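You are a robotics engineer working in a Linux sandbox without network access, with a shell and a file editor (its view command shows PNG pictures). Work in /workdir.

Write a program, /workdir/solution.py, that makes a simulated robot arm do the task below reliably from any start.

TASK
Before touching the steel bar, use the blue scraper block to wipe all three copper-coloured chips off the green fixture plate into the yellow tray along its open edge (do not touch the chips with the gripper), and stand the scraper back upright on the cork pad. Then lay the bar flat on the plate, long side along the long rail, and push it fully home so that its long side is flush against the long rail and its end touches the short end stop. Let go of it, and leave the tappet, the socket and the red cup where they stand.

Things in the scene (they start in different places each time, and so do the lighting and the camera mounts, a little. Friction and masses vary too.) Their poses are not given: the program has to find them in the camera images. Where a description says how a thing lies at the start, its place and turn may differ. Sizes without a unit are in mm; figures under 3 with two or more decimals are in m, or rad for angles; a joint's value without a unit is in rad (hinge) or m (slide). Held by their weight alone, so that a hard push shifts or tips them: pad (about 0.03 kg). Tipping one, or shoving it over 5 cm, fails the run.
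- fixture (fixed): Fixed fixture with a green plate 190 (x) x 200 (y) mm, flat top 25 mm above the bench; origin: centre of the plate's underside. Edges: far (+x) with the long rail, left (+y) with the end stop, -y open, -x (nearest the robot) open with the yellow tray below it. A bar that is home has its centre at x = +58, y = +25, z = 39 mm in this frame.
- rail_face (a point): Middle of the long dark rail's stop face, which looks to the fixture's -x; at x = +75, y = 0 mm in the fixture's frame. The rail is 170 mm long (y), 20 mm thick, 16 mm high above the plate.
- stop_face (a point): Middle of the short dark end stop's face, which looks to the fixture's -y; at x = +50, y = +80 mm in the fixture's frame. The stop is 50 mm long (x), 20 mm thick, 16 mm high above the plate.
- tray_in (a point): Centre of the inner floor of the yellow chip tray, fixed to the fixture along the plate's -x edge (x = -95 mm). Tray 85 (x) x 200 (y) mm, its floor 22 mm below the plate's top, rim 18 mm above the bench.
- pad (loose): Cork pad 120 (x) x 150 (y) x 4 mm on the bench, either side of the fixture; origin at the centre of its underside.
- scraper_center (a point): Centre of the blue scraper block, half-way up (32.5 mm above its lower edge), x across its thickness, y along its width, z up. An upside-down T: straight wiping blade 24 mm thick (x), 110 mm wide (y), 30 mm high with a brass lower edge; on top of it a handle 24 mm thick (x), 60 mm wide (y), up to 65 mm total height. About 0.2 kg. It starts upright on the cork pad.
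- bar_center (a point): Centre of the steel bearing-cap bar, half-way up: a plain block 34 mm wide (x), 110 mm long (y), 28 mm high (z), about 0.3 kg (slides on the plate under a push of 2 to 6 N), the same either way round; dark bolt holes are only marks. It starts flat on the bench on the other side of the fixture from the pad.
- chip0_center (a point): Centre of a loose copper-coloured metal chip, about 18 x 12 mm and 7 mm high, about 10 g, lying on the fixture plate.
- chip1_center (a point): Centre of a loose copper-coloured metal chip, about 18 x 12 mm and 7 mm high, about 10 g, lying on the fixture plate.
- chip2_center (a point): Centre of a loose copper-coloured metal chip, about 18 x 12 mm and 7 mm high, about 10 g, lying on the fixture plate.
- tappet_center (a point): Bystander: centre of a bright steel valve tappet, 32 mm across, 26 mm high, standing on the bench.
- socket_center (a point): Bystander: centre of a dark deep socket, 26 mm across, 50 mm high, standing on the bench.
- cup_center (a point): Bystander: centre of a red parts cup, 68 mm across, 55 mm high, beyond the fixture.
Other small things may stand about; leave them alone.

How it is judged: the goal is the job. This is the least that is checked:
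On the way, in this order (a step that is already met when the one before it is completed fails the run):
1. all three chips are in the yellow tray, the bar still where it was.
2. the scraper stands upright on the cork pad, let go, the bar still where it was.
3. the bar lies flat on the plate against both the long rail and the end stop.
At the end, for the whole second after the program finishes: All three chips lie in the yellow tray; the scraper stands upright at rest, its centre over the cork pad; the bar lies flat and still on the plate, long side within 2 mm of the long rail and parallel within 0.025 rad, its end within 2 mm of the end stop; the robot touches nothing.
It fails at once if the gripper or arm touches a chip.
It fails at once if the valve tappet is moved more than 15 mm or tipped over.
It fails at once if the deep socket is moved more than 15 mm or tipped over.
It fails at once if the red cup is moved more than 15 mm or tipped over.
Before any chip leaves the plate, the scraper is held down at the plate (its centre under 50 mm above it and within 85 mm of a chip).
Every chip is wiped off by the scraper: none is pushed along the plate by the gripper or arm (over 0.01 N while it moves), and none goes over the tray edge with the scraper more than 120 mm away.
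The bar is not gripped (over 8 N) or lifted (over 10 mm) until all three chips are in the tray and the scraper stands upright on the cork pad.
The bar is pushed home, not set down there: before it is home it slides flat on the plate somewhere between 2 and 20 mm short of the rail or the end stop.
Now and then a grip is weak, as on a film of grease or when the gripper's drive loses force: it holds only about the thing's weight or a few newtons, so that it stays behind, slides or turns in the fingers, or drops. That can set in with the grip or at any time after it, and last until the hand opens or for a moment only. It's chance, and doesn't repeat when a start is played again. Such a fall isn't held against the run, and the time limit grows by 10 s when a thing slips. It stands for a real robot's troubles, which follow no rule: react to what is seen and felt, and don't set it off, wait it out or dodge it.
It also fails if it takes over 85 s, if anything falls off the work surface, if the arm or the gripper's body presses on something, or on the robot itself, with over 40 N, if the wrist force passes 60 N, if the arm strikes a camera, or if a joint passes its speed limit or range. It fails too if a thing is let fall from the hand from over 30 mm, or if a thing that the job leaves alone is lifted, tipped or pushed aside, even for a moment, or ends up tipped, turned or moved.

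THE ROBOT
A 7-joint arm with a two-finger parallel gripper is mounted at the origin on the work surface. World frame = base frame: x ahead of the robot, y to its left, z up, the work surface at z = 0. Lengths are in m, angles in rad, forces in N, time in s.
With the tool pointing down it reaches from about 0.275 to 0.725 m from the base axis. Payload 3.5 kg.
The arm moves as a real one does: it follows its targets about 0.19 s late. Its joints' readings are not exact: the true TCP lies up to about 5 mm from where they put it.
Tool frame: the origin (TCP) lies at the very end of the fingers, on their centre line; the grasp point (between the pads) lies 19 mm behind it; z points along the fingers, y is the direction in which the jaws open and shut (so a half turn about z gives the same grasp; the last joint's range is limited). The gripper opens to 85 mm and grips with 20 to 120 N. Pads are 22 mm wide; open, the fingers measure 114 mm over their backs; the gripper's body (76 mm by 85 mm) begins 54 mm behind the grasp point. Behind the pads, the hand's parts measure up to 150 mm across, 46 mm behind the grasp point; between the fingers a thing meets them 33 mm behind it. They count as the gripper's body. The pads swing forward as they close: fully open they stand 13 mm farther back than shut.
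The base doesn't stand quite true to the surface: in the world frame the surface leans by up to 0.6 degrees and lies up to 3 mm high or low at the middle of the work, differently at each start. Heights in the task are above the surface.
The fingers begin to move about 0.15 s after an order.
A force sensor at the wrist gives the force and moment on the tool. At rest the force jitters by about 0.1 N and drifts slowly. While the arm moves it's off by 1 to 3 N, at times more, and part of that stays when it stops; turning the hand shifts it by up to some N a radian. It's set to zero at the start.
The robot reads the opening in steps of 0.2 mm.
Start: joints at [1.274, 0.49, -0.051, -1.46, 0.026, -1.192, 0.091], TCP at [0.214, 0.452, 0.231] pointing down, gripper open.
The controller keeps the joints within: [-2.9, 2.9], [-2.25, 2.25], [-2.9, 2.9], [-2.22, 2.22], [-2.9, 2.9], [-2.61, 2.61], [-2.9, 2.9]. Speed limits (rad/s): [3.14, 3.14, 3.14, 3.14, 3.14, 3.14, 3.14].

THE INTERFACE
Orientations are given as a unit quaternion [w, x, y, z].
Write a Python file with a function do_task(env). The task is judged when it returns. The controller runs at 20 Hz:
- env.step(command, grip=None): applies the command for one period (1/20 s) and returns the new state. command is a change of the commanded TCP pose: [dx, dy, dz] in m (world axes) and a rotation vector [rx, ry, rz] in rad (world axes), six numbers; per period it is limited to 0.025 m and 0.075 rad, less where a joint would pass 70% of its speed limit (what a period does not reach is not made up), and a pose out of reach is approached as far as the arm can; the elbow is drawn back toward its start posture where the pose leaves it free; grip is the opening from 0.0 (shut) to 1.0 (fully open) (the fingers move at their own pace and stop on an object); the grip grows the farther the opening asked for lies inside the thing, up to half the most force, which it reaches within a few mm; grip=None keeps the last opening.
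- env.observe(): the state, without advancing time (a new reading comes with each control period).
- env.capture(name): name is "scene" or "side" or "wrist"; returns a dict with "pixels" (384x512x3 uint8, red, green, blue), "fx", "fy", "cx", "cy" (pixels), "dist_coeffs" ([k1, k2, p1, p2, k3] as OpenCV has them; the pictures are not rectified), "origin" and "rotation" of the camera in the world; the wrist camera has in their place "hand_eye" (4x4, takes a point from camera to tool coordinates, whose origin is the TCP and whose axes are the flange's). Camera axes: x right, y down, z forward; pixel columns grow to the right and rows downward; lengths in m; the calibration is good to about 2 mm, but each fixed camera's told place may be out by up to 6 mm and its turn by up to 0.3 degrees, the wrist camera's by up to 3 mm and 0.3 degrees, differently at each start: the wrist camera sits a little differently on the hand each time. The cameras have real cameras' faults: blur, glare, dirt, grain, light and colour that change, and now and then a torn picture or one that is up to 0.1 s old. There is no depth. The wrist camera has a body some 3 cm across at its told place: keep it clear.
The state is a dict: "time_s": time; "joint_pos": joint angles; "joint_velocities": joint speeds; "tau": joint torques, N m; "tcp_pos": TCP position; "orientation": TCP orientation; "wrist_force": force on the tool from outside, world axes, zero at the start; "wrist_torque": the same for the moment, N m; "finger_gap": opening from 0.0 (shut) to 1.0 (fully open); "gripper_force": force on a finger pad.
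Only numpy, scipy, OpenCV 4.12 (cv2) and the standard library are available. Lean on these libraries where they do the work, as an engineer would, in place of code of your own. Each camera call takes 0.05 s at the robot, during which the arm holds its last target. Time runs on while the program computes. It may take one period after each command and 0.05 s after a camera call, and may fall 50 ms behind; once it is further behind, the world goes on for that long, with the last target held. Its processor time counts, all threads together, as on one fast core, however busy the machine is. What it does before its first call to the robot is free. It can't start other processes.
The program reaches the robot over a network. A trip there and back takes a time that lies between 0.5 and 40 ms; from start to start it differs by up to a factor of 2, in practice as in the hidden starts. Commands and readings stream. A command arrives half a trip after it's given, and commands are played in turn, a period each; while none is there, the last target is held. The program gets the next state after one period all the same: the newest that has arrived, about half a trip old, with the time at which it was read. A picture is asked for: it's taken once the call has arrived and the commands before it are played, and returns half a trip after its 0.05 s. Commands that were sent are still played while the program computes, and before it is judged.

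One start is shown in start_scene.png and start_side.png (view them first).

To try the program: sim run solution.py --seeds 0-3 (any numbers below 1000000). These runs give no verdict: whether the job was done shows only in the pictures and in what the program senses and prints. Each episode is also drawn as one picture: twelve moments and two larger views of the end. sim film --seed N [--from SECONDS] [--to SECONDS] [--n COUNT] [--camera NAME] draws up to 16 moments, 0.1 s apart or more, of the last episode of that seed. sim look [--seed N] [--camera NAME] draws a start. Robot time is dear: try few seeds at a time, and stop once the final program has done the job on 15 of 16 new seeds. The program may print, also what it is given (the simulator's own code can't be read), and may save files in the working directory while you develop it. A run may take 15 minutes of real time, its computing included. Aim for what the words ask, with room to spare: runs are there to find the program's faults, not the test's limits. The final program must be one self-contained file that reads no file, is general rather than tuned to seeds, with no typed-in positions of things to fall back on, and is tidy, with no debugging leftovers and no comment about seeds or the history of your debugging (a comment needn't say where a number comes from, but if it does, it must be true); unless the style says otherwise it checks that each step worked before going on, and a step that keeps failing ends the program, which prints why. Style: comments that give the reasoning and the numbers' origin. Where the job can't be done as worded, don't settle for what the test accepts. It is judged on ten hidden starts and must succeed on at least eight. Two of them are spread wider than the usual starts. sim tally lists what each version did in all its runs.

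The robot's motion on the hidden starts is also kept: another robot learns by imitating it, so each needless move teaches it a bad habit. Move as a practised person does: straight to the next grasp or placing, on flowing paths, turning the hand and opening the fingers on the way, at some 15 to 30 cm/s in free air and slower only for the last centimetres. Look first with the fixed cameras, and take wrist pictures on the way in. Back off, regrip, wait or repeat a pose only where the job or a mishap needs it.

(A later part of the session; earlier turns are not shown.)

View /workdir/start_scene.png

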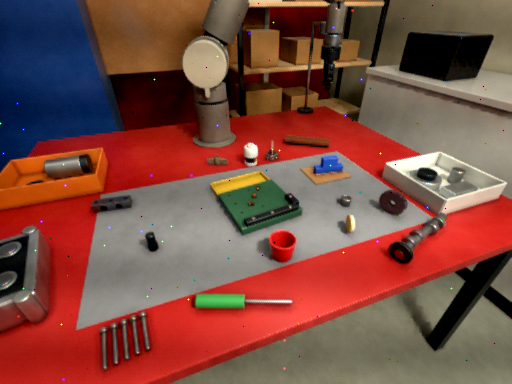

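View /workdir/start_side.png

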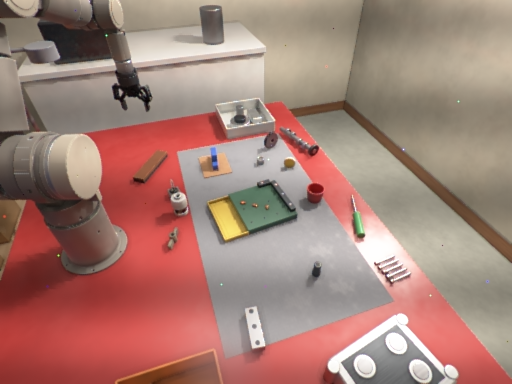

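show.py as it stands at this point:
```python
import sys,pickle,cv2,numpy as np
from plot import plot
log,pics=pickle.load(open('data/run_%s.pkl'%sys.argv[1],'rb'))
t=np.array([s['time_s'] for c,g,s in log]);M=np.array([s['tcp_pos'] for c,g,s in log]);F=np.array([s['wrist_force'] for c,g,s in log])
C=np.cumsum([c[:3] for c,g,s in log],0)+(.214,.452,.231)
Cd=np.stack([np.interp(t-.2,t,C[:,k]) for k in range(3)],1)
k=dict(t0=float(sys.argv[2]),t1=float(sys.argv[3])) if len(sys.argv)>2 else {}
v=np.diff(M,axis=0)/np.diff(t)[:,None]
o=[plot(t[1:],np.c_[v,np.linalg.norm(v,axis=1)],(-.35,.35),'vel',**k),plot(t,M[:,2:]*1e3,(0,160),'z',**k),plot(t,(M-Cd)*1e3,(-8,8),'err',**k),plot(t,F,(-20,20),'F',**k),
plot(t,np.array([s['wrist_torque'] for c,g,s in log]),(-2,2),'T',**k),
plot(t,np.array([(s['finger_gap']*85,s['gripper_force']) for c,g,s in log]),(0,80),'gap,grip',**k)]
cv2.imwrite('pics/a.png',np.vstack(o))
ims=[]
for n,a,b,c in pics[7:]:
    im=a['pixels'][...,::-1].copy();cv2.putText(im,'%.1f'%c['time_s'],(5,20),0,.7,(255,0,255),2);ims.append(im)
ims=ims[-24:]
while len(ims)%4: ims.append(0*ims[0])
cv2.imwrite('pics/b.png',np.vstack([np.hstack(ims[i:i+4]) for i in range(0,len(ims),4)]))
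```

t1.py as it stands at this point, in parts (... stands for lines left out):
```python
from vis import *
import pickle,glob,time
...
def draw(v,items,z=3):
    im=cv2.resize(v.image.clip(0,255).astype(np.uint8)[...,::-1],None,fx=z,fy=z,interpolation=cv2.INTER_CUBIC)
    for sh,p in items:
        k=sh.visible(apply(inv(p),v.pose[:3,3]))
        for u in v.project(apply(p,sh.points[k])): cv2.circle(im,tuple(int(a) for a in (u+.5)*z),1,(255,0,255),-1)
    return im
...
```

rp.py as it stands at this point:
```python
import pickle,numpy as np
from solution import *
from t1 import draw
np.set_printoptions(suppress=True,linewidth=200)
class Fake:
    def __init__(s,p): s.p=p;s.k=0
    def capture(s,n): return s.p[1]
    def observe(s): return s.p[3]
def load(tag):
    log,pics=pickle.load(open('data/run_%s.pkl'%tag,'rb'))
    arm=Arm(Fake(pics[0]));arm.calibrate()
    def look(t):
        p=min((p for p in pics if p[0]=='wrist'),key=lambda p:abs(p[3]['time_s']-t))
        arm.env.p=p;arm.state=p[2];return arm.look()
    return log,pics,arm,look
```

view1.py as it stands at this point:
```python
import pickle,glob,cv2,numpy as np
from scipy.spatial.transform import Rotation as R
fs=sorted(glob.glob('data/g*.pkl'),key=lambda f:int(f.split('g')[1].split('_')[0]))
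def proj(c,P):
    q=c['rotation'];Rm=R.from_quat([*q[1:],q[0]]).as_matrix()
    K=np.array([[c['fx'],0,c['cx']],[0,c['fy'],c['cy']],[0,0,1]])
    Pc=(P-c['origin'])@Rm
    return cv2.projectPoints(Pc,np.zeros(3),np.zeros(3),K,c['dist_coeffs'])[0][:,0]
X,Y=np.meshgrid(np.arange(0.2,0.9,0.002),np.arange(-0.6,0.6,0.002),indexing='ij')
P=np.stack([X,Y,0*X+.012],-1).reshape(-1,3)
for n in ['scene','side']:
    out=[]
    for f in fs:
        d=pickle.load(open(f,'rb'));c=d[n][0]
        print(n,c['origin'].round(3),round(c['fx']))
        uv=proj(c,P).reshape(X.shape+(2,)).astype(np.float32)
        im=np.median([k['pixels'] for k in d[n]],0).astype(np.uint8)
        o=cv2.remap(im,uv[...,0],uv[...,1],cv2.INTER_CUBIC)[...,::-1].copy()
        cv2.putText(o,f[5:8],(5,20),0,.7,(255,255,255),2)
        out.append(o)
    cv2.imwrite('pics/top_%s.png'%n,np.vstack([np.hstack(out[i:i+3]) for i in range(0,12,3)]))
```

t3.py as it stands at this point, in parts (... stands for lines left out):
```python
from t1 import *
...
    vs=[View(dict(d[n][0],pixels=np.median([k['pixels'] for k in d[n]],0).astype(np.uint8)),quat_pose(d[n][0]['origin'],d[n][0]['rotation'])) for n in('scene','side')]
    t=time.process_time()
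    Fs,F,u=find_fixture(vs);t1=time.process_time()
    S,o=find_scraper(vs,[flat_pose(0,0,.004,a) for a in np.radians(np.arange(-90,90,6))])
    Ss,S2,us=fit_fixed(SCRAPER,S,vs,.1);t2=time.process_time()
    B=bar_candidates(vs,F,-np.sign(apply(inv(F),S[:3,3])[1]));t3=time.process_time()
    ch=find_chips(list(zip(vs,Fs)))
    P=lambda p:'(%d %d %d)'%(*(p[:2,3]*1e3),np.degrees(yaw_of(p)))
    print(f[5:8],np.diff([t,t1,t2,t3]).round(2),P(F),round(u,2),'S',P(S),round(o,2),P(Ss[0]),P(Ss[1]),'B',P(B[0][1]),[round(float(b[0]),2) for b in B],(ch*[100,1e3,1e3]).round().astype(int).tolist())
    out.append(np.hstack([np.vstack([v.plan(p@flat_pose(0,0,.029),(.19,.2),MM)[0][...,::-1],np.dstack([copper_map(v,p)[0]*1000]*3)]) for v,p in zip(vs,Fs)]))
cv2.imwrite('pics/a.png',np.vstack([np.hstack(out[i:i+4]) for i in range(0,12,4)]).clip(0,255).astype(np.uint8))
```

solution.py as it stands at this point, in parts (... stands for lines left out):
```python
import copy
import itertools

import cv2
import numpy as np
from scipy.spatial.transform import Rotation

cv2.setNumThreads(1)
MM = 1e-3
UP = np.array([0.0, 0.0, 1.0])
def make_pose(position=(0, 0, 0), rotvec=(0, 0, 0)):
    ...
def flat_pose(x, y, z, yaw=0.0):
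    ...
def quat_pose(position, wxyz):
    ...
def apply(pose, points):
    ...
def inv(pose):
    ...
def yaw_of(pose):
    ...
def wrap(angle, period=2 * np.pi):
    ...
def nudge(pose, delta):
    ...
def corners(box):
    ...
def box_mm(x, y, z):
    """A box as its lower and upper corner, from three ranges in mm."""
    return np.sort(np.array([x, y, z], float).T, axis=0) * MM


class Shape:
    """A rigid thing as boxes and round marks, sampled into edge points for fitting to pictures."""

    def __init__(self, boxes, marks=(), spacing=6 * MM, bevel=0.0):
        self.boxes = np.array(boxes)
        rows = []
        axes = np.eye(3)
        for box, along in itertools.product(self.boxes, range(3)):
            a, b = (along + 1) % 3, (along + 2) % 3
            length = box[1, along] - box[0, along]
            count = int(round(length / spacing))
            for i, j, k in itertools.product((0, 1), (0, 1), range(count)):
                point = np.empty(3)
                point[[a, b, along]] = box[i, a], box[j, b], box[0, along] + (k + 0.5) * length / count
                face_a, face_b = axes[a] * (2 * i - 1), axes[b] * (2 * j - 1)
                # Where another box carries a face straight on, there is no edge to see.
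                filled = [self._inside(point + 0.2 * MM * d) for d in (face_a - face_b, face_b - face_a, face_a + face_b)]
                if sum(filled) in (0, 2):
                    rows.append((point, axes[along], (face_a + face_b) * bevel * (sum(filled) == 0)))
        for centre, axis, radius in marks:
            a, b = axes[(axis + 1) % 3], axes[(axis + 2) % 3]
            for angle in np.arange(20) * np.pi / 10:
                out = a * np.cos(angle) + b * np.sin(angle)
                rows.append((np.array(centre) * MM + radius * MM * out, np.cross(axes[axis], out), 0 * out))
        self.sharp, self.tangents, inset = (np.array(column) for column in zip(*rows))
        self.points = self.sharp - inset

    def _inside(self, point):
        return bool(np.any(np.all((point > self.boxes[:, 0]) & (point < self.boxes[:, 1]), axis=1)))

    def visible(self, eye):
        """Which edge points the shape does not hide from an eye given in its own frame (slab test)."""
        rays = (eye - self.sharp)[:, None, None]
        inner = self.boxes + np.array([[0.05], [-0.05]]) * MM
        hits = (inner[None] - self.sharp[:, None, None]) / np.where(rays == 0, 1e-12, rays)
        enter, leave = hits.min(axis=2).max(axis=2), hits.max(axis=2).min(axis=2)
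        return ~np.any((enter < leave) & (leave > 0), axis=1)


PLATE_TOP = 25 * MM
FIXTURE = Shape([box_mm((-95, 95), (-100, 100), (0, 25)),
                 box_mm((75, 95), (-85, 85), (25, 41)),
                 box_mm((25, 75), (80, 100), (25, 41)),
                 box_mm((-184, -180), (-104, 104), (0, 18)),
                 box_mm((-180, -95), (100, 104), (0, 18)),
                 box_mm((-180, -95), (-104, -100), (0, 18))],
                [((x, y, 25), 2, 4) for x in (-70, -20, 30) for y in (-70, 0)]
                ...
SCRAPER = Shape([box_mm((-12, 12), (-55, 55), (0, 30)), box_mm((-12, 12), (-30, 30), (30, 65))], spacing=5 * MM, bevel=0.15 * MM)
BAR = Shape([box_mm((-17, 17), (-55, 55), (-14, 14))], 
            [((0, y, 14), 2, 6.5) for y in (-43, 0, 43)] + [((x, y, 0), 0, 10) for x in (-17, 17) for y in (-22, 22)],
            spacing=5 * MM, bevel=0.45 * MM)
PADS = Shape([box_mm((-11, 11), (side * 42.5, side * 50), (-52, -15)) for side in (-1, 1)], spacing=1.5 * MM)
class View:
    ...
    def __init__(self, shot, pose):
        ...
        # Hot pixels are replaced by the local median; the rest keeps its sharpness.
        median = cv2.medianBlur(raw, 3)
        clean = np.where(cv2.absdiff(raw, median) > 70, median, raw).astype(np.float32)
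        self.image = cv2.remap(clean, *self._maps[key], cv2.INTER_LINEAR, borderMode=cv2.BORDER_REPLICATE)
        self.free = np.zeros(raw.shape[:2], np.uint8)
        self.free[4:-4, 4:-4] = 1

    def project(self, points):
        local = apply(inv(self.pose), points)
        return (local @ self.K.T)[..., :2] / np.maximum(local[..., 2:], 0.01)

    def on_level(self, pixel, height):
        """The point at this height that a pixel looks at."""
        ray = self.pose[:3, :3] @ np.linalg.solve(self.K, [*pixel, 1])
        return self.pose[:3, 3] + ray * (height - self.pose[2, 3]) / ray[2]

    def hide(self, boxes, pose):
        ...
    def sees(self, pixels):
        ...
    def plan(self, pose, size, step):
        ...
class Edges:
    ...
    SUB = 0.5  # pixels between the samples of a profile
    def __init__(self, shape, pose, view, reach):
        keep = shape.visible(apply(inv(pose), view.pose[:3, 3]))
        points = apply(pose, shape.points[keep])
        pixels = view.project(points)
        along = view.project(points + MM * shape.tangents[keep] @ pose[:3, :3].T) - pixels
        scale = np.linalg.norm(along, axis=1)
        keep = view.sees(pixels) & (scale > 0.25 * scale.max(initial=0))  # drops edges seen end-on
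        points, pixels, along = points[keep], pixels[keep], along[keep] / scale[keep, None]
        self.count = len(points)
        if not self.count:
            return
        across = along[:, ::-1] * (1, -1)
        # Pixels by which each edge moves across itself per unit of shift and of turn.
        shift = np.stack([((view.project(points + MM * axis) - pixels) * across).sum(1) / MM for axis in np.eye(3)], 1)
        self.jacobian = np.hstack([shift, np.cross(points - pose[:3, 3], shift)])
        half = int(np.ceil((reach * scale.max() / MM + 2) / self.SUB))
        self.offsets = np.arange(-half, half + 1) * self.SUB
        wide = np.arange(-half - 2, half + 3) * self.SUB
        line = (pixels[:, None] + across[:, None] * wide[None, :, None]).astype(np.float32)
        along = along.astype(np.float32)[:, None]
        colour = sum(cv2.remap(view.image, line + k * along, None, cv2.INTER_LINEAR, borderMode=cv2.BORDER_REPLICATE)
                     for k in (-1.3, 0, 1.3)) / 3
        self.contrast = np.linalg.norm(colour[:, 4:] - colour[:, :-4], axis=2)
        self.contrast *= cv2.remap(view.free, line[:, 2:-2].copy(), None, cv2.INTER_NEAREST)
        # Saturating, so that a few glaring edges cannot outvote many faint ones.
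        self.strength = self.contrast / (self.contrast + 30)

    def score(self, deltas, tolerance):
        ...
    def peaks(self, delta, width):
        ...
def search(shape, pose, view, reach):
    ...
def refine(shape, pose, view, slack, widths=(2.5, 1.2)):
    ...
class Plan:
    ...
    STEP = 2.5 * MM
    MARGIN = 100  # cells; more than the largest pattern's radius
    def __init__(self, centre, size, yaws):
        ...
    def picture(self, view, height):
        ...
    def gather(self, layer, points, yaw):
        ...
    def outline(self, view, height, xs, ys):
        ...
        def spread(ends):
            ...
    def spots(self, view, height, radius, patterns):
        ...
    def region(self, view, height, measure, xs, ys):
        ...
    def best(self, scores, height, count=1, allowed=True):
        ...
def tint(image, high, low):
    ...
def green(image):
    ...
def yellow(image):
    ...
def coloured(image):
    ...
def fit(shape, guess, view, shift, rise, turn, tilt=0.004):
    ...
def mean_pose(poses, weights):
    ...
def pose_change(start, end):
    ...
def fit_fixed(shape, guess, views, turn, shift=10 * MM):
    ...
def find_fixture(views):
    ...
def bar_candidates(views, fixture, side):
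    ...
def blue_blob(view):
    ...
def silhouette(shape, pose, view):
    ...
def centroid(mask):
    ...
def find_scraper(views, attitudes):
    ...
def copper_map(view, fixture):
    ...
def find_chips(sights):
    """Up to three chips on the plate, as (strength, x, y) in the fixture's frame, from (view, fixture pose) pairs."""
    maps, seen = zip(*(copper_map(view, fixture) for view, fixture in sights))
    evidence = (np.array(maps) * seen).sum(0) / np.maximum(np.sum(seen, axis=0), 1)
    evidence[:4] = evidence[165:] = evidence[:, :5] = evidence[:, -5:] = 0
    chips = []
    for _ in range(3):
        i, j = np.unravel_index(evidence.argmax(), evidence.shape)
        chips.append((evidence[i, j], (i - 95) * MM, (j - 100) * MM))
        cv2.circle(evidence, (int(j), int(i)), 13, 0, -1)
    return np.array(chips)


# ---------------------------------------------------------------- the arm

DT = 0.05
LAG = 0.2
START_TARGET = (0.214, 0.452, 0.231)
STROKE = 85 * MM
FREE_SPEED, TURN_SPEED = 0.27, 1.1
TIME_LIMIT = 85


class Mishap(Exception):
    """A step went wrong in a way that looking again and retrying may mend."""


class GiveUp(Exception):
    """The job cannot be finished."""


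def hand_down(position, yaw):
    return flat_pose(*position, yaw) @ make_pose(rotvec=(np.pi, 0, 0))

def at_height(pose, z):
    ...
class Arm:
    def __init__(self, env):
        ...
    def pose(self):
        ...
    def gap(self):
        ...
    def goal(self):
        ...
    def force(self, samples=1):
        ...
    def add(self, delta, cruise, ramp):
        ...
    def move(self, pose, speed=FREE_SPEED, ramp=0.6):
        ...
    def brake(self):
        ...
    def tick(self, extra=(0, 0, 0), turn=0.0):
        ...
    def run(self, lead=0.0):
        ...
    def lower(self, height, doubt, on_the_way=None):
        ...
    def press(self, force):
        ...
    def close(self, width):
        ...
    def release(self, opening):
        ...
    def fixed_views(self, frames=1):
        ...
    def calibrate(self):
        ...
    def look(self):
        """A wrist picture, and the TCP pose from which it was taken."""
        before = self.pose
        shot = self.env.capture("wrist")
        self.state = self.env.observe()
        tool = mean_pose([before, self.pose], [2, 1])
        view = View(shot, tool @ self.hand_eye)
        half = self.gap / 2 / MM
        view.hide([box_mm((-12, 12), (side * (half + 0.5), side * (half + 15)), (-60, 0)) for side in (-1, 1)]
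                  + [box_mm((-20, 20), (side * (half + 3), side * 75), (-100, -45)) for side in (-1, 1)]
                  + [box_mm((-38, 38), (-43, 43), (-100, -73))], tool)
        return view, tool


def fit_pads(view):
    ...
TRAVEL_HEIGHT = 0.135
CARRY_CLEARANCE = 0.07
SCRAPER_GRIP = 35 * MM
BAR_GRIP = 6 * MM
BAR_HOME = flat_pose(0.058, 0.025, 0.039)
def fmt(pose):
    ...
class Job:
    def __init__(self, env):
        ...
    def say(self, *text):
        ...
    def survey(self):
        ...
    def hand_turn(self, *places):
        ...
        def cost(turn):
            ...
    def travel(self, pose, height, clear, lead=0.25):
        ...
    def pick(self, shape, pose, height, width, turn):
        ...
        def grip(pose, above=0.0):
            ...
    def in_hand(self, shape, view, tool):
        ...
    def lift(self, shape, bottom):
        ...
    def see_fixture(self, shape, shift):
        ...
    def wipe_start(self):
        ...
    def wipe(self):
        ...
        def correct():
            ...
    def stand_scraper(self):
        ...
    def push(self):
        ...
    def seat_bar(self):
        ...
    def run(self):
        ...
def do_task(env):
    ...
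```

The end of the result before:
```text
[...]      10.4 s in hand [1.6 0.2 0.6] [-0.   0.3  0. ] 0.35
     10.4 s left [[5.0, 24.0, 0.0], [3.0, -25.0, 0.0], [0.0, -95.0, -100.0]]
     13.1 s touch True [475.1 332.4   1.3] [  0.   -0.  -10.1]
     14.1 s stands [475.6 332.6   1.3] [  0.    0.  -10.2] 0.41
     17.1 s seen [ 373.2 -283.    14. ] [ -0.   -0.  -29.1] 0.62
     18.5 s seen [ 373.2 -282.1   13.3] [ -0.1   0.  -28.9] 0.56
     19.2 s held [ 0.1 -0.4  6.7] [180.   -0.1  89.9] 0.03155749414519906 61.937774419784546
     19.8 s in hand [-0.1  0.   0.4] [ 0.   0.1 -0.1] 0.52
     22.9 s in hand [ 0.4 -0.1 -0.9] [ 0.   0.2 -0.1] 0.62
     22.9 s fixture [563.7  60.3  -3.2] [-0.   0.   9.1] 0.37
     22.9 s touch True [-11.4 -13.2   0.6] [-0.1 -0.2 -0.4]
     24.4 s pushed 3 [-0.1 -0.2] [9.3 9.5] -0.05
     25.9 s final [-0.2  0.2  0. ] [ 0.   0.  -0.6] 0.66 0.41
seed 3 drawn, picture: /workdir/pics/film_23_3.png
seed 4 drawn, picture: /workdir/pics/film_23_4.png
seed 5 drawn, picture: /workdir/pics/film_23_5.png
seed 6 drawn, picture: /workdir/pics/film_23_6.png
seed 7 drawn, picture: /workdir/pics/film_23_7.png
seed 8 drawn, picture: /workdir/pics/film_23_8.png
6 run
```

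```bash
cd /workdir; python3 show.py 13249; cp pics/a.png pics/c.png; cat > t9.py <<'E'
from rp import *
o=[]
for tag,t,z in(('13249',9.0,None),('13253',9.7,34.5),('13254',7.6,34.6),('16835',7.1,36.7),('13251',7.6,31.4),('16672',9.2,35.3)):
    log,pics,arm,look=load(tag);v,tool=look(t);v.pose=arm.hand_eye
    H=make_pose((0,0,(z or 28)*MM))@inv(hand_down((0,0,0),np.pi/2))
    H,u=refine(SCRAPER,search(SCRAPER,H,v,[.004,0,0,0,0,0]),v,[.004,.001,1e-5,1e-4,1e-4,.003]);print(fmt(H))
    o.append(draw(v,[(SCRAPER,H)],4)[480:1480,900:1260])
cv2.imwrite('pics/a.png',np.hstack(o))
E
python3 t9.py
```

View /workdir/pics/a.png

View /workdir/pics/c.png

```text
[ 1.   0.2 28. ] [-180.    0.   90.]
[-0.2 -0.1 34.5] [-180.    0.   90.]
[ 0.6 -0.3 34.6] [180.   0.  90.]
[ 0.6 -0.  36.7] [-180.    0.   90.]
[ 1.6 -0.2 31.4] [-180.    0.   90.]
[-0.8  0.  35.3] [-180.   -0.   90.]
```

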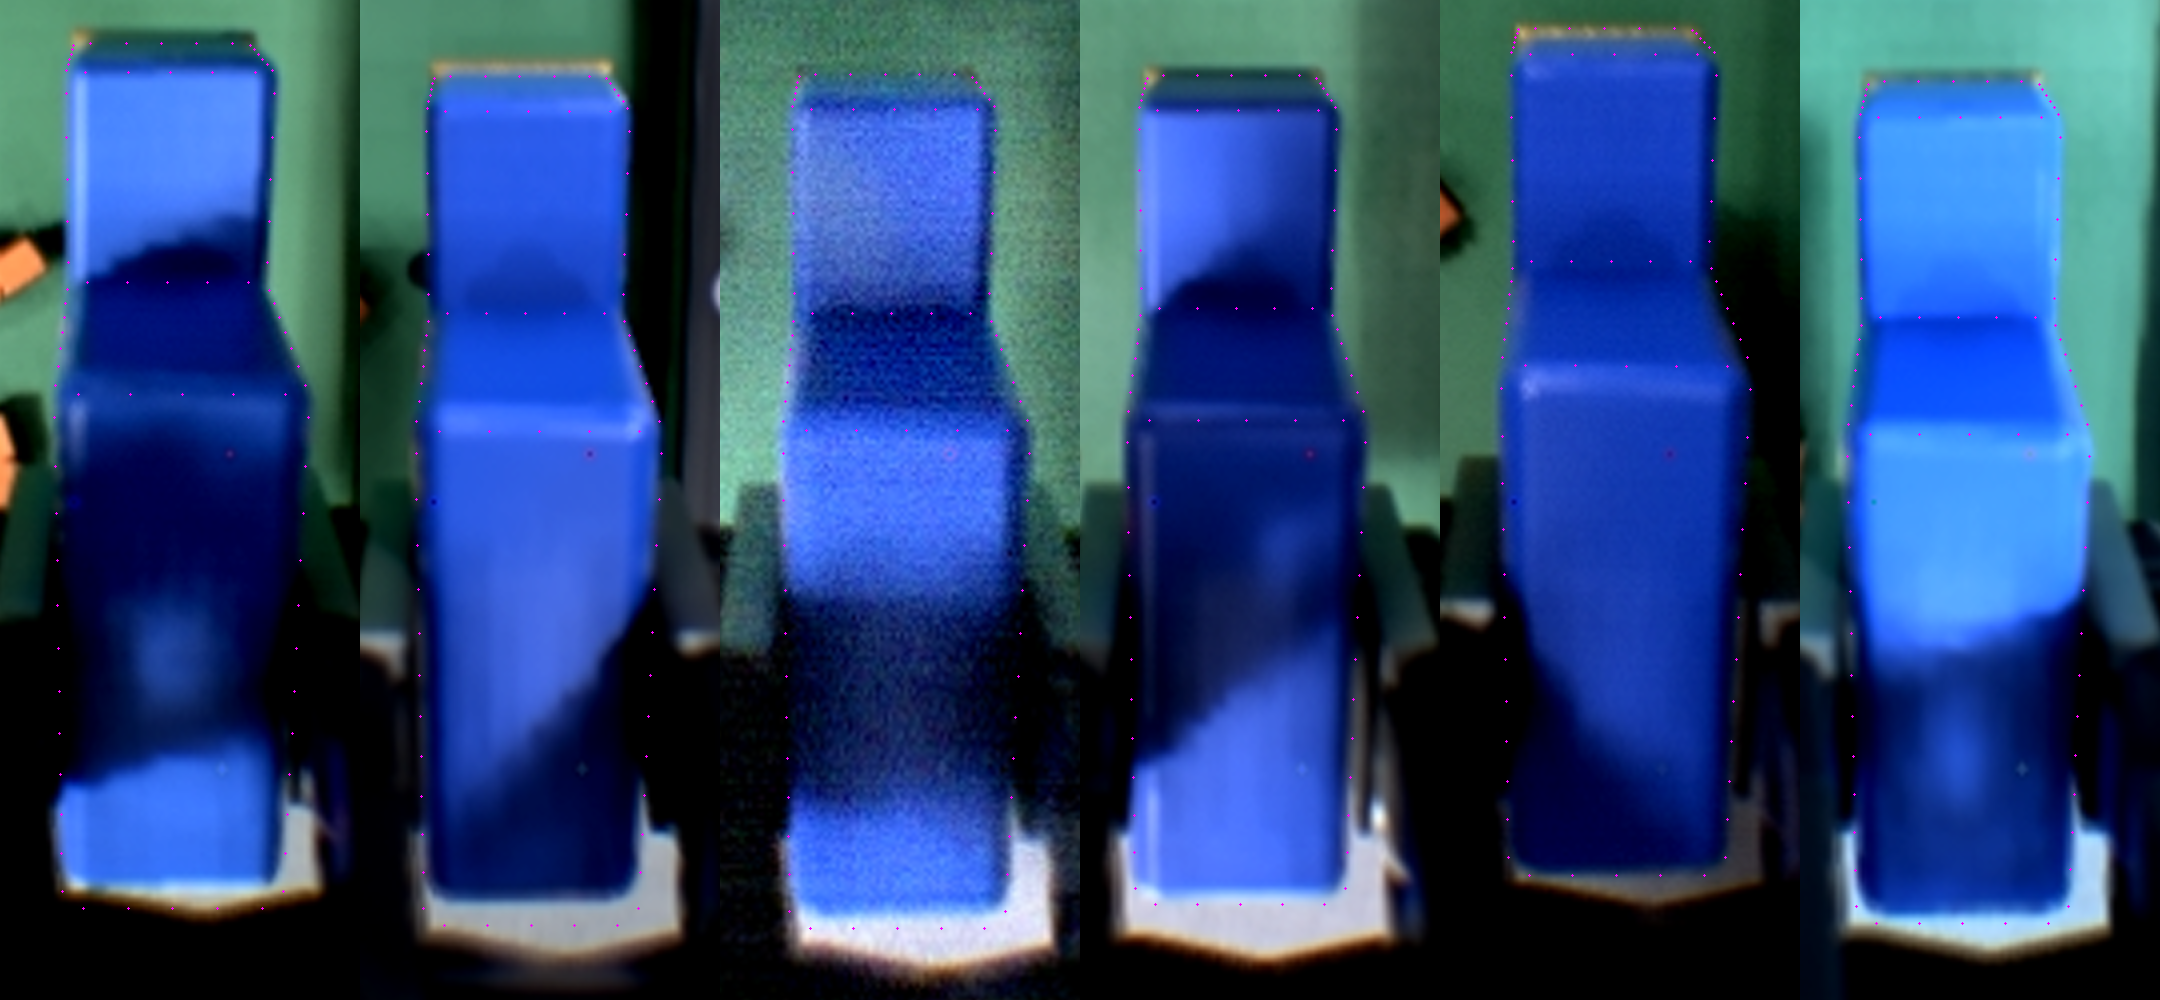

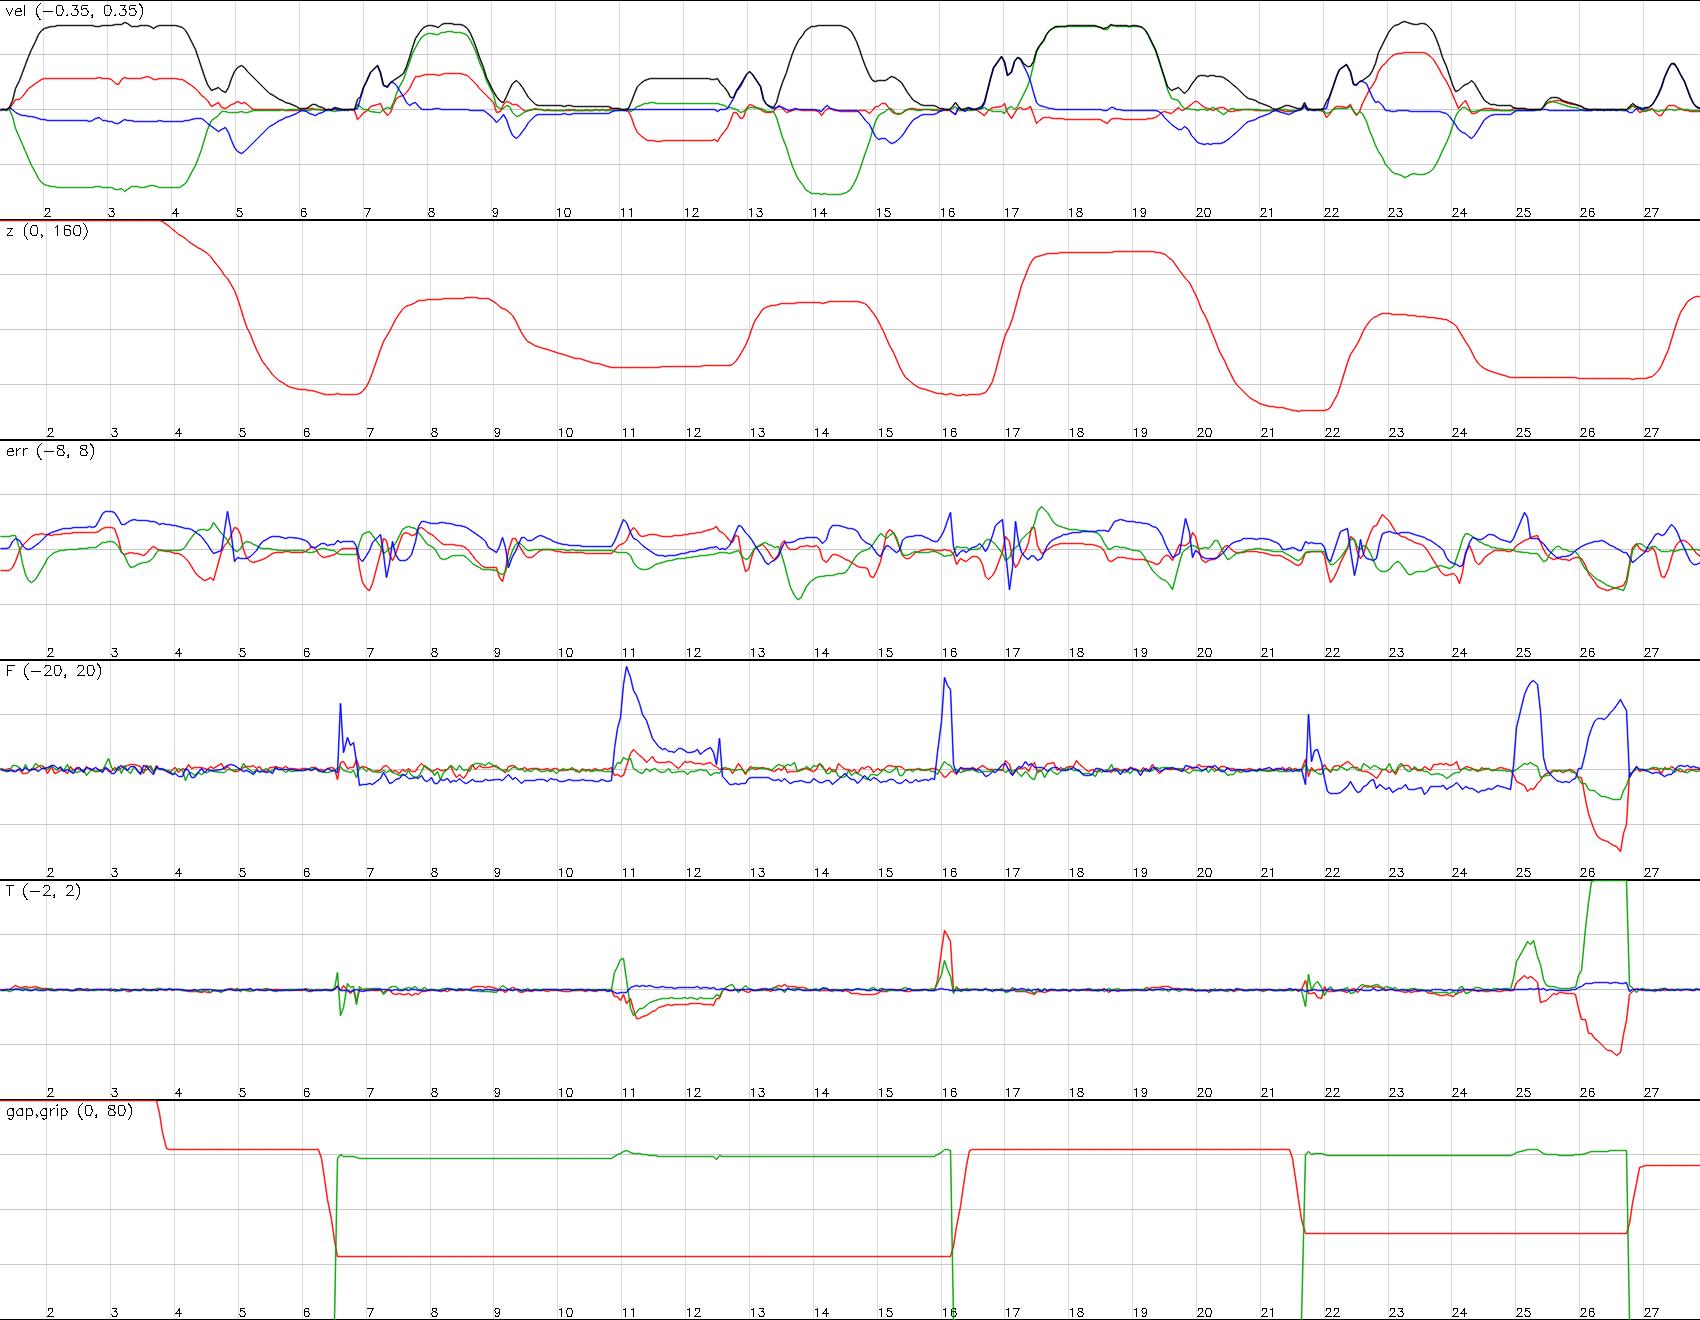

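```bash
cd /workdir; python3 - <<'E'
s=open('vis.py').read()
s=s.replace('''spacing=6 * MM, bevel=0.0):
        self.boxes = np.array(boxes)''','''spacing=6 * MM, bevel=0.0, rounding=0.0):
        self.boxes, self.bevel, self.rounding = np.array(boxes), bevel, rounding''')
s=s.replace("(face_a + face_b) * bevel * (sum(filled) == 0)))","(face_a + face_b) * (sum(filled) == 0)))")
s=s.replace('''        self.sharp, self.tangents, inset = (np.array(column) for column in zip(*rows))
        self.points = self.sharp - inset''','''        self.points, self.tangents, self.outward = (np.array(column) for column in zip(*rows))''')
a=s.index("    def visible(");b=s.index("PLATE_TOP =")
s=s[:a]+'''    def seen_from(self, eye):
        """The edge points visible from an eye given in the shape's own frame, and their directions."""
        rays = eye - self.points
        inner = self.boxes + np.array([[0.05], [-0.05]]) * MM
        hits = (inner[None] - self.points[:, None, None]) / np.where(rays == 0, 1e-12, rays)[:, None, None]
        enter, leave = hits.min(axis=2).max(axis=2), hits.max(axis=2).min(axis=2)
        keep = ~np.any((enter < leave) & (leave > 0), axis=1)  # slab test: no box is in the way
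        points = self.points - (self.bevel + self.rounding) * self.outward
        if self.rounding:
            # A rounded edge shows only in outline, where the line of sight grazes it.
            grazing = np.cross(rays, self.tangents)
            grazing *= (np.sign((grazing * self.outward).sum(1)) / np.linalg.norm(grazing, axis=1))[:, None]
            points += self.rounding * grazing
            keep &= (rays * self.outward).min(1) < 0
        return points[keep], self.tangents[keep]


'''+s[b:]
s=s.replace('''        keep = shape.visible(apply(inv(pose), view.pose[:3, 3]))
        points = apply(pose, shape.points[keep])
''','''        points, tangents = shape.seen_from(apply(inv(pose), view.pose[:3, 3]))
        points = apply(pose, points)
        image = view.blueness if shape is SCRAPER or shape.rounding > 0 and CHROMA[0] else view.image
''').replace("shape.tangents[keep] @","tangents @").replace("cv2.remap(view.image, line","cv2.remap(image, line")
s=s.replace("np.linalg.norm(colour[:, 4:] - colour[:, :-4], axis=2)","np.linalg.norm(np.atleast_3d(colour[:, 4:] - colour[:, :-4]), axis=2)")
s=s.replace("    def project(self",'''    @functools.cached_property
    def blueness(self):
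        """Blue against the other colours, little changed by shadows or exposure; about 200 on the scraper."""
        red, green, blue = cv2.split(self.image)
        rest = np.maximum(red, (red + green) / 2)
        return 400 * np.maximum(blue - rest, 0) / (blue + rest + 60)

    def project(self''').replace("import itertools","import functools\nimport itertools").replace("MM = 1e-3","MM = 1e-3\nCHROMA=[1]")
open('vis.py','w').write(s)
s=open('task.py').read()
a=s.index("        view.hide([box_mm((-12, 12)");b=s.index("        return view, tool")
s=s[:a]+'''        fingers = [box_mm(x, side * (half + np.array(y)), z) for side in (-1, 1) for x, y, z in (
            ((-12, 12), (0.5, 14), (-50, -0.2 * max(half - 15, 0))), ((-14, 14), (1, 36), (-85, -44)), ((-14, 14), (20, 60), (-95, -68)))]
        view.hide(fingers + [box_mm((-20, 20), (-43, 43), (-110, -85))], tool)
'''+s[b:]
open('task.py','w').write(s)
s=open('t1.py').read()
s=s.replace('''        k=sh.visible(apply(inv(p),v.pose[:3,3]))
''','').replace("sh.points[k]","sh.seen_from(apply(inv(p),v.pose[:3,3]))[0]")
open('t1.py','w').write(s)
E
cat vis.py task.py > solution.py
cat > t9.py <<'E'
from rp import *
import solution
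D=[('10067',(.4542,-.3771,-.0022,.6),(5.1,6.3,7.3,9.2,17.9)),('10065',(.5302,-.4258,.0021,-11.7),(5.4,6.6,7.6,9.8,18.2)),
('13253',(.4704,-.4124,-.0027,-15.7),(5.3,6.6,7.9,9.7,17.1)),('13249',(.4997,-.2286,.0058,6.2),(4.7,5.9,7.2,9,16.9)),('13251',(.4442,.2483,.0026,-15.7),(3.2,4.4,5.7,7.6,15.2)),
('13254',(.4871,.3078,.0039,-17.3),(3.1,4.4,5.6,7.6,14.8)),('16672',(.5076,-.2725,-.0012,23.3),(4.7,5.9,7.2,9.2,16.6)),('16835',(.4753,.3321,-.0003,-9.9),(2.9,4.1,5.4,7.1,14.1))]
V=[]
for tag,S,ts in D:
    log,pics,arm,look=load(tag);S=flat_pose(*S[:3],np.radians(S[3]))
    s=[s for c,g,s in log if s['gripper_force']>20][0];held=inv(quat_pose(s['tcp_pos'],s['orientation']))@S
    V.append([(v,tool@held if k in(2,3) else S) for k,(v,tool) in enumerate(map(look,ts))])
for ch,r,z0,bev in((0,3,0,0),(1,3,3,0),(1,2,3,0),(1,4,3,0),(1,3,3,.2)):
    solution.CHROMA[0]=ch
    sh=Shape([box_mm((-12, 12), (-55, 55), (z0, 30)), box_mm((-12, 12), (-30, 30), (30, 65))],spacing=3*MM,rounding=r*MM,bevel=bev*MM)
    E=np.array([[np.r_[pose_change(G,p)[[0,1,2,5]]*[1e3,1e3,1e3,57],u] for v,G in vs for p,u in[fit(sh,G,v,.008,.008,.05)]] for vs in V])
    print(ch,r,bev,'z mean',E[...,2].mean(0).round(1),'sd',E[...,2].std(0).round(1),'yaw sd',E[...,3].std(1).mean().round(2),'sup',E[...,4].min(0).round(2))
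    if (ch,r,bev)==(1,3,0): print(E[...,2].round(1))
o=[]
for vs in V[2:5]:
  for v,G in (vs[0],vs[1],vs[3]):
    v.image=np.dstack([v.blueness,v.image[...,1],v.image[...,2]+60*(1-v.free)]);o.append(draw(v,[],1))
cv2.imwrite('pics/a.png',np.vstack([np.hstack(o[i:i+3]) for i in(0,3,6)]))
E
python3 t9.py
```

View /workdir/pics/a.png

```text
0 3 0 z mean [-4.7  0.7 -1.3 -0.9 -1.4] sd [3.5 1.5 2.  3.1 1.5] yaw sd 0.32 sup [0.41 0.4  0.36 0.33 0.39]
1 3 0 z mean [-5.6 -3.1 -3.5 -0.5 -5.7] sd [1.5 1.6 1.4 1.7 1.3] yaw sd 0.28 sup [0.44 0.42 0.38 0.36 0.43]
[[-6.3 -2.5 -2.6 -1.8 -5.2]
 [-7.5 -5.7 -6.3 -0.7 -9. ]
 [-7.3 -3.6 -4.4 -1.  -5.8]
 [-6.7 -4.4 -2.4 -0.5 -6. ]
 [-4.9 -0.  -1.2  2.6 -4.8]
 [-4.3 -3.5 -3.8 -0.5 -5.2]
 [-3.4 -1.9 -3.5  1.3 -4.4]
 [-4.3 -2.9 -4.  -3.3 -5.4]]
1 2 0 z mean [-6.8 -4.1 -4.5 -1.5 -6.9] sd [1.4 1.5 1.5 1.7 1.3] yaw sd 0.28 sup [0.44 0.42 0.39 0.36 0.43]
1 4 0 z mean [-4.4 -2.  -2.4  0.5 -4.6] sd [1.5 1.6 1.6 1.6 1.4] yaw sd 0.29 sup [0.44 0.41 0.37 0.35 0.42]
1 3 0.2 z mean [-2.6 -1.4 -2.1  1.3 -4.3] sd [3.8 2.  2.  1.6 1.2] yaw sd 0.33 sup [0.44 0.43 0.38 0.35 0.41]
```

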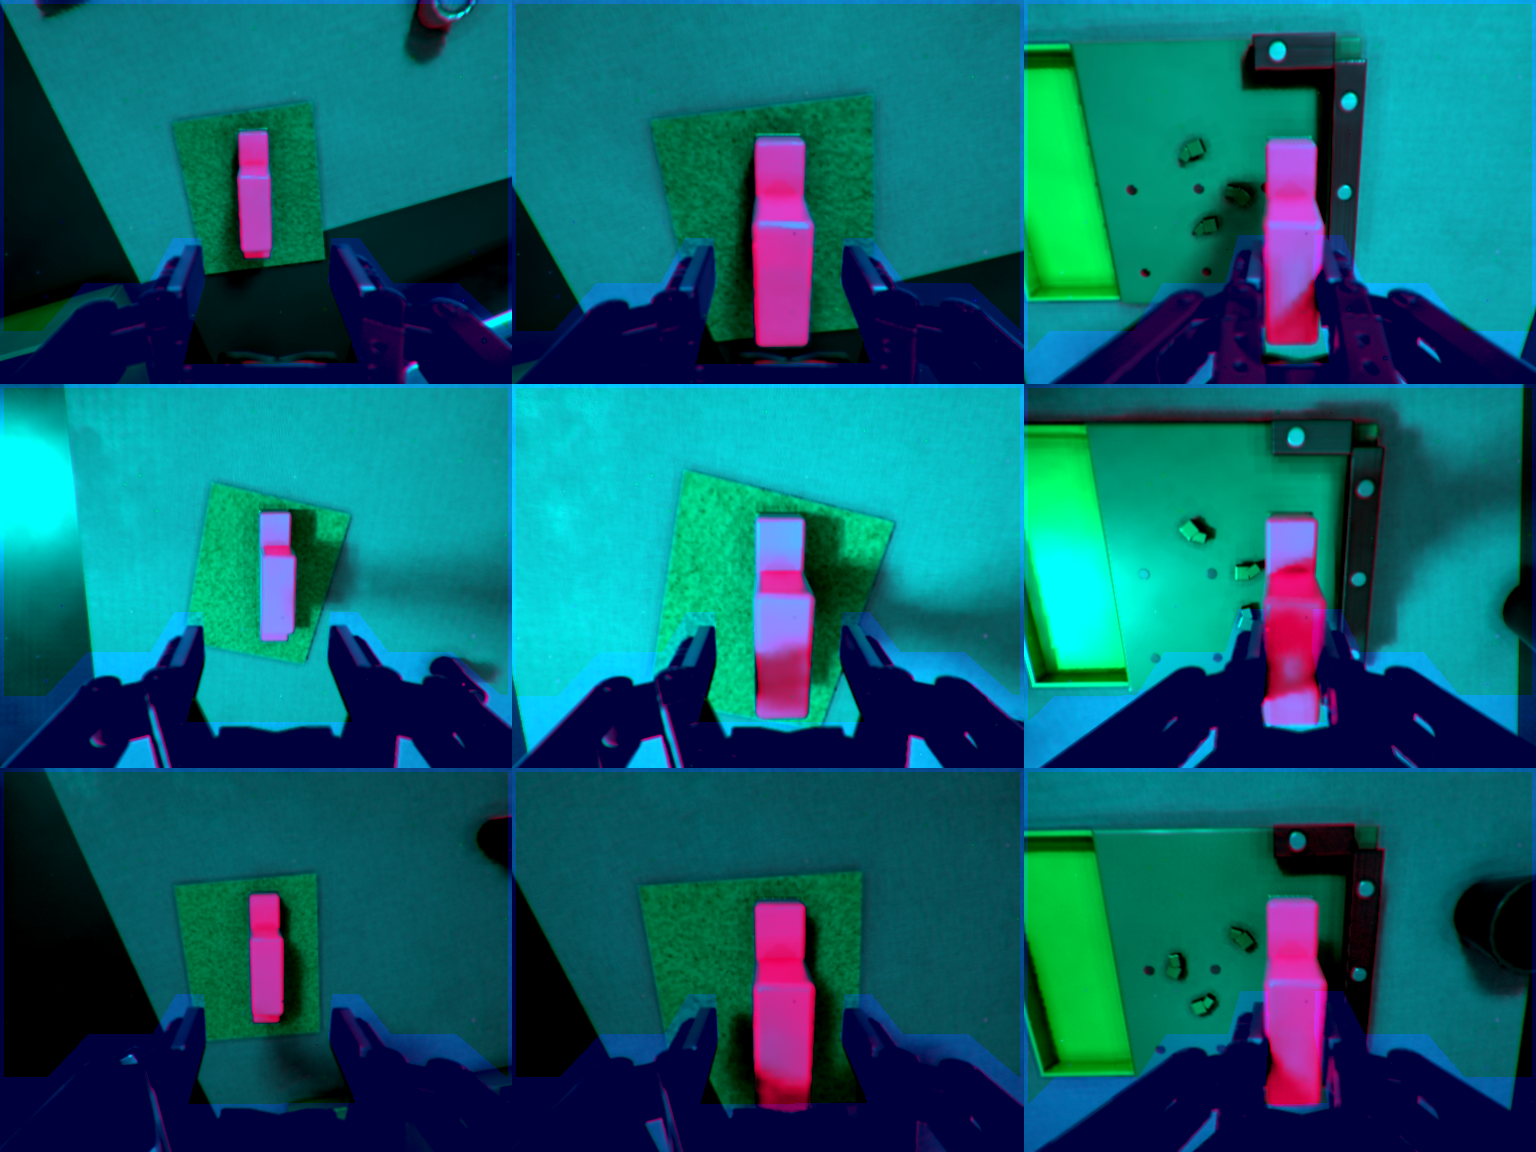

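```bash
cd /workdir; cat > solution.py <<'E'
"""Wipe the chips into the tray with the scraper, stand it back on its pad, then push the bar home.

The fixed cameras find everything to about a centimetre. The wrist camera refines that to a millimetre
or two on the way in, by fitting the parts' known edges, which survive glare and overexposure better
than their colours do. The wrist force sensor decides every contact. Lengths are in metres unless a
name or comment says mm; poses are 4x4 matrices.
"""
import copy
import functools
import itertools

import cv2
import numpy as np
from scipy.spatial.transform import Rotation

cv2.setNumThreads(1)  # processor time counts over all threads, so more of them gain nothing
MM = 1e-3
UP = np.array([0.0, 0.0, 1.0])


# ------------------------------------------------------------------ poses

def make_pose(position=(0, 0, 0), rotvec=(0, 0, 0)):
    pose = np.eye(4)
    pose[:3, :3] = cv2.Rodrigues(np.array(rotvec, float))[0]
    pose[:3, 3] = position
    return pose


def flat_pose(x, y, z, yaw=0.0):
    return make_pose((x, y, z), (0, 0, yaw))


def quat_pose(position, wxyz):
    return make_pose(position, Rotation.from_quat(np.roll(wxyz, -1)).as_rotvec())


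def hand_down(position, yaw):
    return flat_pose(*position, yaw) @ make_pose(rotvec=(np.pi, 0, 0))


def at_height(pose, z):
    return make_pose((0, 0, z - pose[2, 3])) @ pose


def apply(pose, points):
    return np.asarray(points, float) @ pose[:3, :3].T + pose[:3, 3]


def inv(pose):
    return np.linalg.inv(pose)


def yaw_of(pose):
    return np.arctan2(pose[1, 0], pose[0, 0])


def bearing(pose):
    """Direction in which a pose lies from the robot's base."""
    return np.arctan2(pose[1, 3], pose[0, 3])


def wrap(angle):
    return (angle + np.pi) % (2 * np.pi) - np.pi


def nudge(pose, delta):
    """Shift by delta[:3] and turn by delta[3:] about the pose's own origin, in world axes, as env.step does."""
    moved = make_pose(pose[:3, 3] + delta[:3], delta[3:])
    moved[:3, :3] = moved[:3, :3] @ pose[:3, :3]
    return moved


def pose_change(start, end):
    """The delta with which nudge takes start to end."""
    return np.r_[end[:3, 3] - start[:3, 3], Rotation.from_matrix(end[:3, :3] @ start[:3, :3].T).as_rotvec()]


def mean_pose(poses, weights):
    deltas = [pose_change(poses[0], pose) for pose in poses]
    return nudge(poses[0], np.average(deltas, axis=0, weights=np.add(weights, 1e-6)))


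def levelled(pose):
    """A pose within 4 degrees of level made level: the bench leans 0.6 at most, and the rest is noise."""
    return flat_pose(*pose[:3, 3], yaw_of(pose)) if pose[2, 2] > np.cos(np.radians(4)) else pose


HALF_TURN = flat_pose(0, 0, 0, np.pi)  # leaves the scraper, the bar and a grasp as they were


# ------------------------------------------------------------------ the parts

def box_mm(x, y, z):
    """A box as its lower and upper corner, from three ranges in mm."""
    return np.sort(np.array([x, y, z], float).T, axis=0) * MM


def corners(box):
    return np.array(list(itertools.product(*box.T)))


class Shape:
    """A rigid thing as boxes and round marks (centre in mm, axis, radius in mm), sampled into edge points."""

    def __init__(self, boxes, marks=(), spacing=5 * MM, bevel=0.0, rounding=0.0, blue=False):
        self.boxes, self.bevel, self.rounding, self.blue = np.array(boxes), bevel, rounding, blue
        rows = []
        axes = np.eye(3)
        for box, along in itertools.product(self.boxes, range(3)):
            a, b = (along + 1) % 3, (along + 2) % 3
            length = box[1, along] - box[0, along]
            count = int(round(length / spacing))
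            for i, j, k in itertools.product((0, 1), (0, 1), range(count)):
                point = np.empty(3)
                point[[a, b, along]] = box[i, a], box[j, b], box[0, along] + (k + 0.5) * length / count
                face_a, face_b = axes[a] * (2 * i - 1), axes[b] * (2 * j - 1)
                # Of the three other quarters round an edge, none is filled at a ridge and two are in a
                # crease; otherwise a neighbouring box carries the face straight on and nothing shows.
                filled = sum(self.contains(point + 0.2 * MM * side)
                             for side in (face_a - face_b, face_b - face_a, face_a + face_b))
                if filled in (0, 2):
                    rows.append((point, axes[along], (face_a + face_b) * (filled == 0)))
        for (centre, axis, radius), angle in itertools.product(marks, np.arange(20) * np.pi / 10):
            out = axes[(axis + 1) % 3] * np.cos(angle) + axes[(axis + 2) % 3] * np.sin(angle)
            rows.append(((centre + radius * out) * MM, np.cross(axes[axis], out), np.zeros(3)))
        self.points, self.tangents, self.outward = (np.array(column) for column in zip(*rows))

    def contains(self, point):
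        return bool(np.any(np.all((point > self.boxes[:, 0]) & (point < self.boxes[:, 1]), axis=1)))

    def lowest(self, pose):
        return min(apply(pose, corners(box))[:, 2].min() for box in self.boxes)

    def seen_from(self, eye):
        """The edge points visible from an eye given in the shape's own frame, and their directions."""
        rays = eye - self.points
        inner = self.boxes + np.array([[0.05], [-0.05]]) * MM
        hits = (inner[None] - self.points[:, None, None]) / np.where(rays == 0, 1e-12, rays)[:, None, None]
        enter, leave = hits.min(axis=2).max(axis=2), hits.max(axis=2).min(axis=2)
        keep = ~np.any((enter < leave) & (leave > 0), axis=1)  # slab test: no box is in the way
        points = self.points - (self.bevel + self.rounding) * self.outward
        if self.rounding:
            # A rounded edge shows only in outline, where the line of sight grazes it.
            grazing = np.cross(rays, self.tangents)
            grazing *= (np.sign((grazing * self.outward).sum(1)) / np.linalg.norm(grazing, axis=1))[:, None]
            points += self.rounding * grazing
            keep &= (rays * self.outward).min(1) < 0
        return points[keep], self.tangents[keep]


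# Boxes are the task's dimensions. The marks and the tray's 4 mm walls were measured in wrist pictures;
# bevels and rounding are those with which the fitted heights agree with the heights found by touch.
PLATE_TOP, PLATE_EDGE = 25 * MM, -95 * MM
FIXTURE = Shape(
    [box_mm((-95, 95), (-100, 100), (0, 25)),  # plate
     box_mm((75, 95), (-85, 85), (25, 41)),  # rail
     box_mm((25, 75), (80, 100), (25, 41)),  # end stop
     box_mm((-184, -180), (-104, 104), (0, 18)),  # tray walls
     box_mm((-180, -95), (100, 104), (0, 18)),
     box_mm((-180, -95), (-104, -100), (0, 18))],
    [((x, y, 25), 2, 4) for x in (-70, -20, 30) for y in (-70, 0)]  # holes in the plate
    + [((x, y, 42), 2, 5) for x, y in ((85, -60), (85, 0), (85, 60), (40, 90))],  # bolt heads
    spacing=8 * MM, bevel=0.3 * MM)
# Origin at the middle of the lower edge; only the blue part, above the brass strip, is fitted.
SCRAPER = Shape([box_mm((-12, 12), (-55, 55), (3, 30)), box_mm((-12, 12), (-30, 30), (30, 65))],
                spacing=3 * MM, bevel=0.1 * MM, rounding=4 * MM, blue=True)
BAR_TOP_MARKS = [(0, -43), (0, 0), (0, 43)]
BAR_SIDE_MARKS = [[(x, -22), (x, 22)] for x in (-17, 17)]
BAR = Shape([box_mm((-17, 17), (-55, 55), (-14, 14))],
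            [((*xy, 14), 2, 6.5) for xy in BAR_TOP_MARKS] + [((*xy, 0), 0, 10) for xy in sum(BAR_SIDE_MARKS, [])],
            bevel=0.45 * MM)
BAR_HOME = flat_pose(0.058, 0.025, 0.039)  # in the fixture's frame
# The fully open finger pads in the tool frame, as they show in wrist pictures.
PADS = Shape([box_mm((-11, 11), (side * 42.5, side * 50), (-52, -15)) for side in (-1, 1)], spacing=1.5 * MM)


# ------------------------------------------------------------------ pictures

@functools.cache
def undistortion(fx, fy, cx, cy, coefficients, size):
    matrix = np.array([[fx, 0, cx], [0, fy, cy], [0, 0, 1]])
    return matrix, cv2.initUndistortRectifyMap(matrix, np.array(coefficients), None, matrix, size, cv2.CV_32FC1)


class View:
    """One undistorted picture, the pose of the camera that took it, and a mask of its usable pixels."""

    def __init__(self, shot, pose):
        raw = shot["pixels"]
        self.pose = pose
        self.matrix, maps = undistortion(shot["fx"], shot["fy"], shot["cx"], shot["cy"],
                                         tuple(shot["dist_coeffs"]), raw.shape[1::-1])
        # Hot pixels are replaced by the local median; the rest keeps its sharpness.
        median = cv2.medianBlur(raw, 3)
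        clean = np.where(cv2.absdiff(raw, median) > 70, median, raw).astype(np.float32)
        self.image = cv2.remap(clean, *maps, cv2.INTER_LINEAR, borderMode=cv2.BORDER_REPLICATE)
        self.free = np.zeros(raw.shape[:2], np.uint8)
        self.free[4:-4, 4:-4] = 1

    @functools.cached_property
    def blueness(self):
        """Blue against the other colours: it hardly changes where a shadow crosses the scraper."""
        red, green, blue = cv2.split(self.image)
        rest = np.maximum(red, (red + green) / 2)
        return 400 * np.maximum(blue - rest, 0) / (blue + rest + 60)

    def project(self, points):
        local = apply(inv(self.pose), points)
        return (local @ self.matrix.T)[..., :2] / np.maximum(local[..., 2:], 0.01)

    def on_level(self, pixel, height):
        """The point at this height that a pixel looks at."""
        ray = self.pose[:3, :3] @ np.linalg.solve(self.matrix, [*pixel, 1])
        return self.pose[:3, 3] + ray * (height - self.pose[2, 3]) / ray[2]

    def covered(self, boxes, pose):
        """Mask of the usable pixels that these boxes cover."""
        mask = np.zeros_like(self.free)
        for box in boxes:
            outline = cv2.convexHull(np.round(self.project(apply(pose, corners(box))) * 16).astype(np.int32))
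            cv2.fillConvexPoly(mask, outline, 1, shift=4)
        return mask & self.free

    def without(self, boxes, pose, margin=0.0):
        """This view, less what the boxes hide."""
        view = copy.copy(self)
        view.free = self.free - self.covered(np.array(boxes) + [[-margin], [margin]], pose)
        return view

    def sees(self, pixels):
        u, v = np.round(pixels).astype(int).T
        return self.free[v.clip(0, self.free.shape[0] - 1), u.clip(0, self.free.shape[1] - 1)] > 0

    def plan(self, pose, size, step):
        """The picture laid out on a pose's xy plane about its origin (rows x, columns y), and where it is usable."""
        cells = tuple(int(round(length / step)) + 1 for length in size[::-1])
        grid = np.array([[0, step, -size[0] / 2], [step, 0, -size[1] / 2], [0, 0, 0], [0, 0, 1]])
        warp = self.matrix @ (inv(self.pose) @ pose @ grid)[:3]
        image = cv2.warpPerspective(self.image, warp, cells, flags=cv2.INTER_LINEAR | cv2.WARP_INVERSE_MAP,
                                    borderMode=cv2.BORDER_REPLICATE)
        free = cv2.warpPerspective(self.free, warp, cells, flags=cv2.INTER_NEAREST | cv2.WARP_INVERSE_MAP)
        return image, free > 0


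# ------------------------------------------------------------------ fitting a shape's edges

class Edges:
    """A shape's visible edge points in one view, with the picture's contrast along a line across each."""
    SUB = 0.5  # pixels between the samples of such a line

    def __init__(self, shape, pose, view, reach):
        points, tangents = shape.seen_from(apply(inv(pose), view.pose[:3, 3]))
        points = apply(pose, points)
        pixels = view.project(points)
        along = view.project(points + MM * tangents @ pose[:3, :3].T) - pixels
        scale = np.linalg.norm(along, axis=1)
        keep = view.sees(pixels)
        keep &= scale > 0.25 * scale[keep].max(initial=0)  # an edge seen end-on has no clear direction
        points, pixels, along = points[keep], pixels[keep], along[keep] / scale[keep, None]
        self.count = len(points)
        if not self.count:
            return
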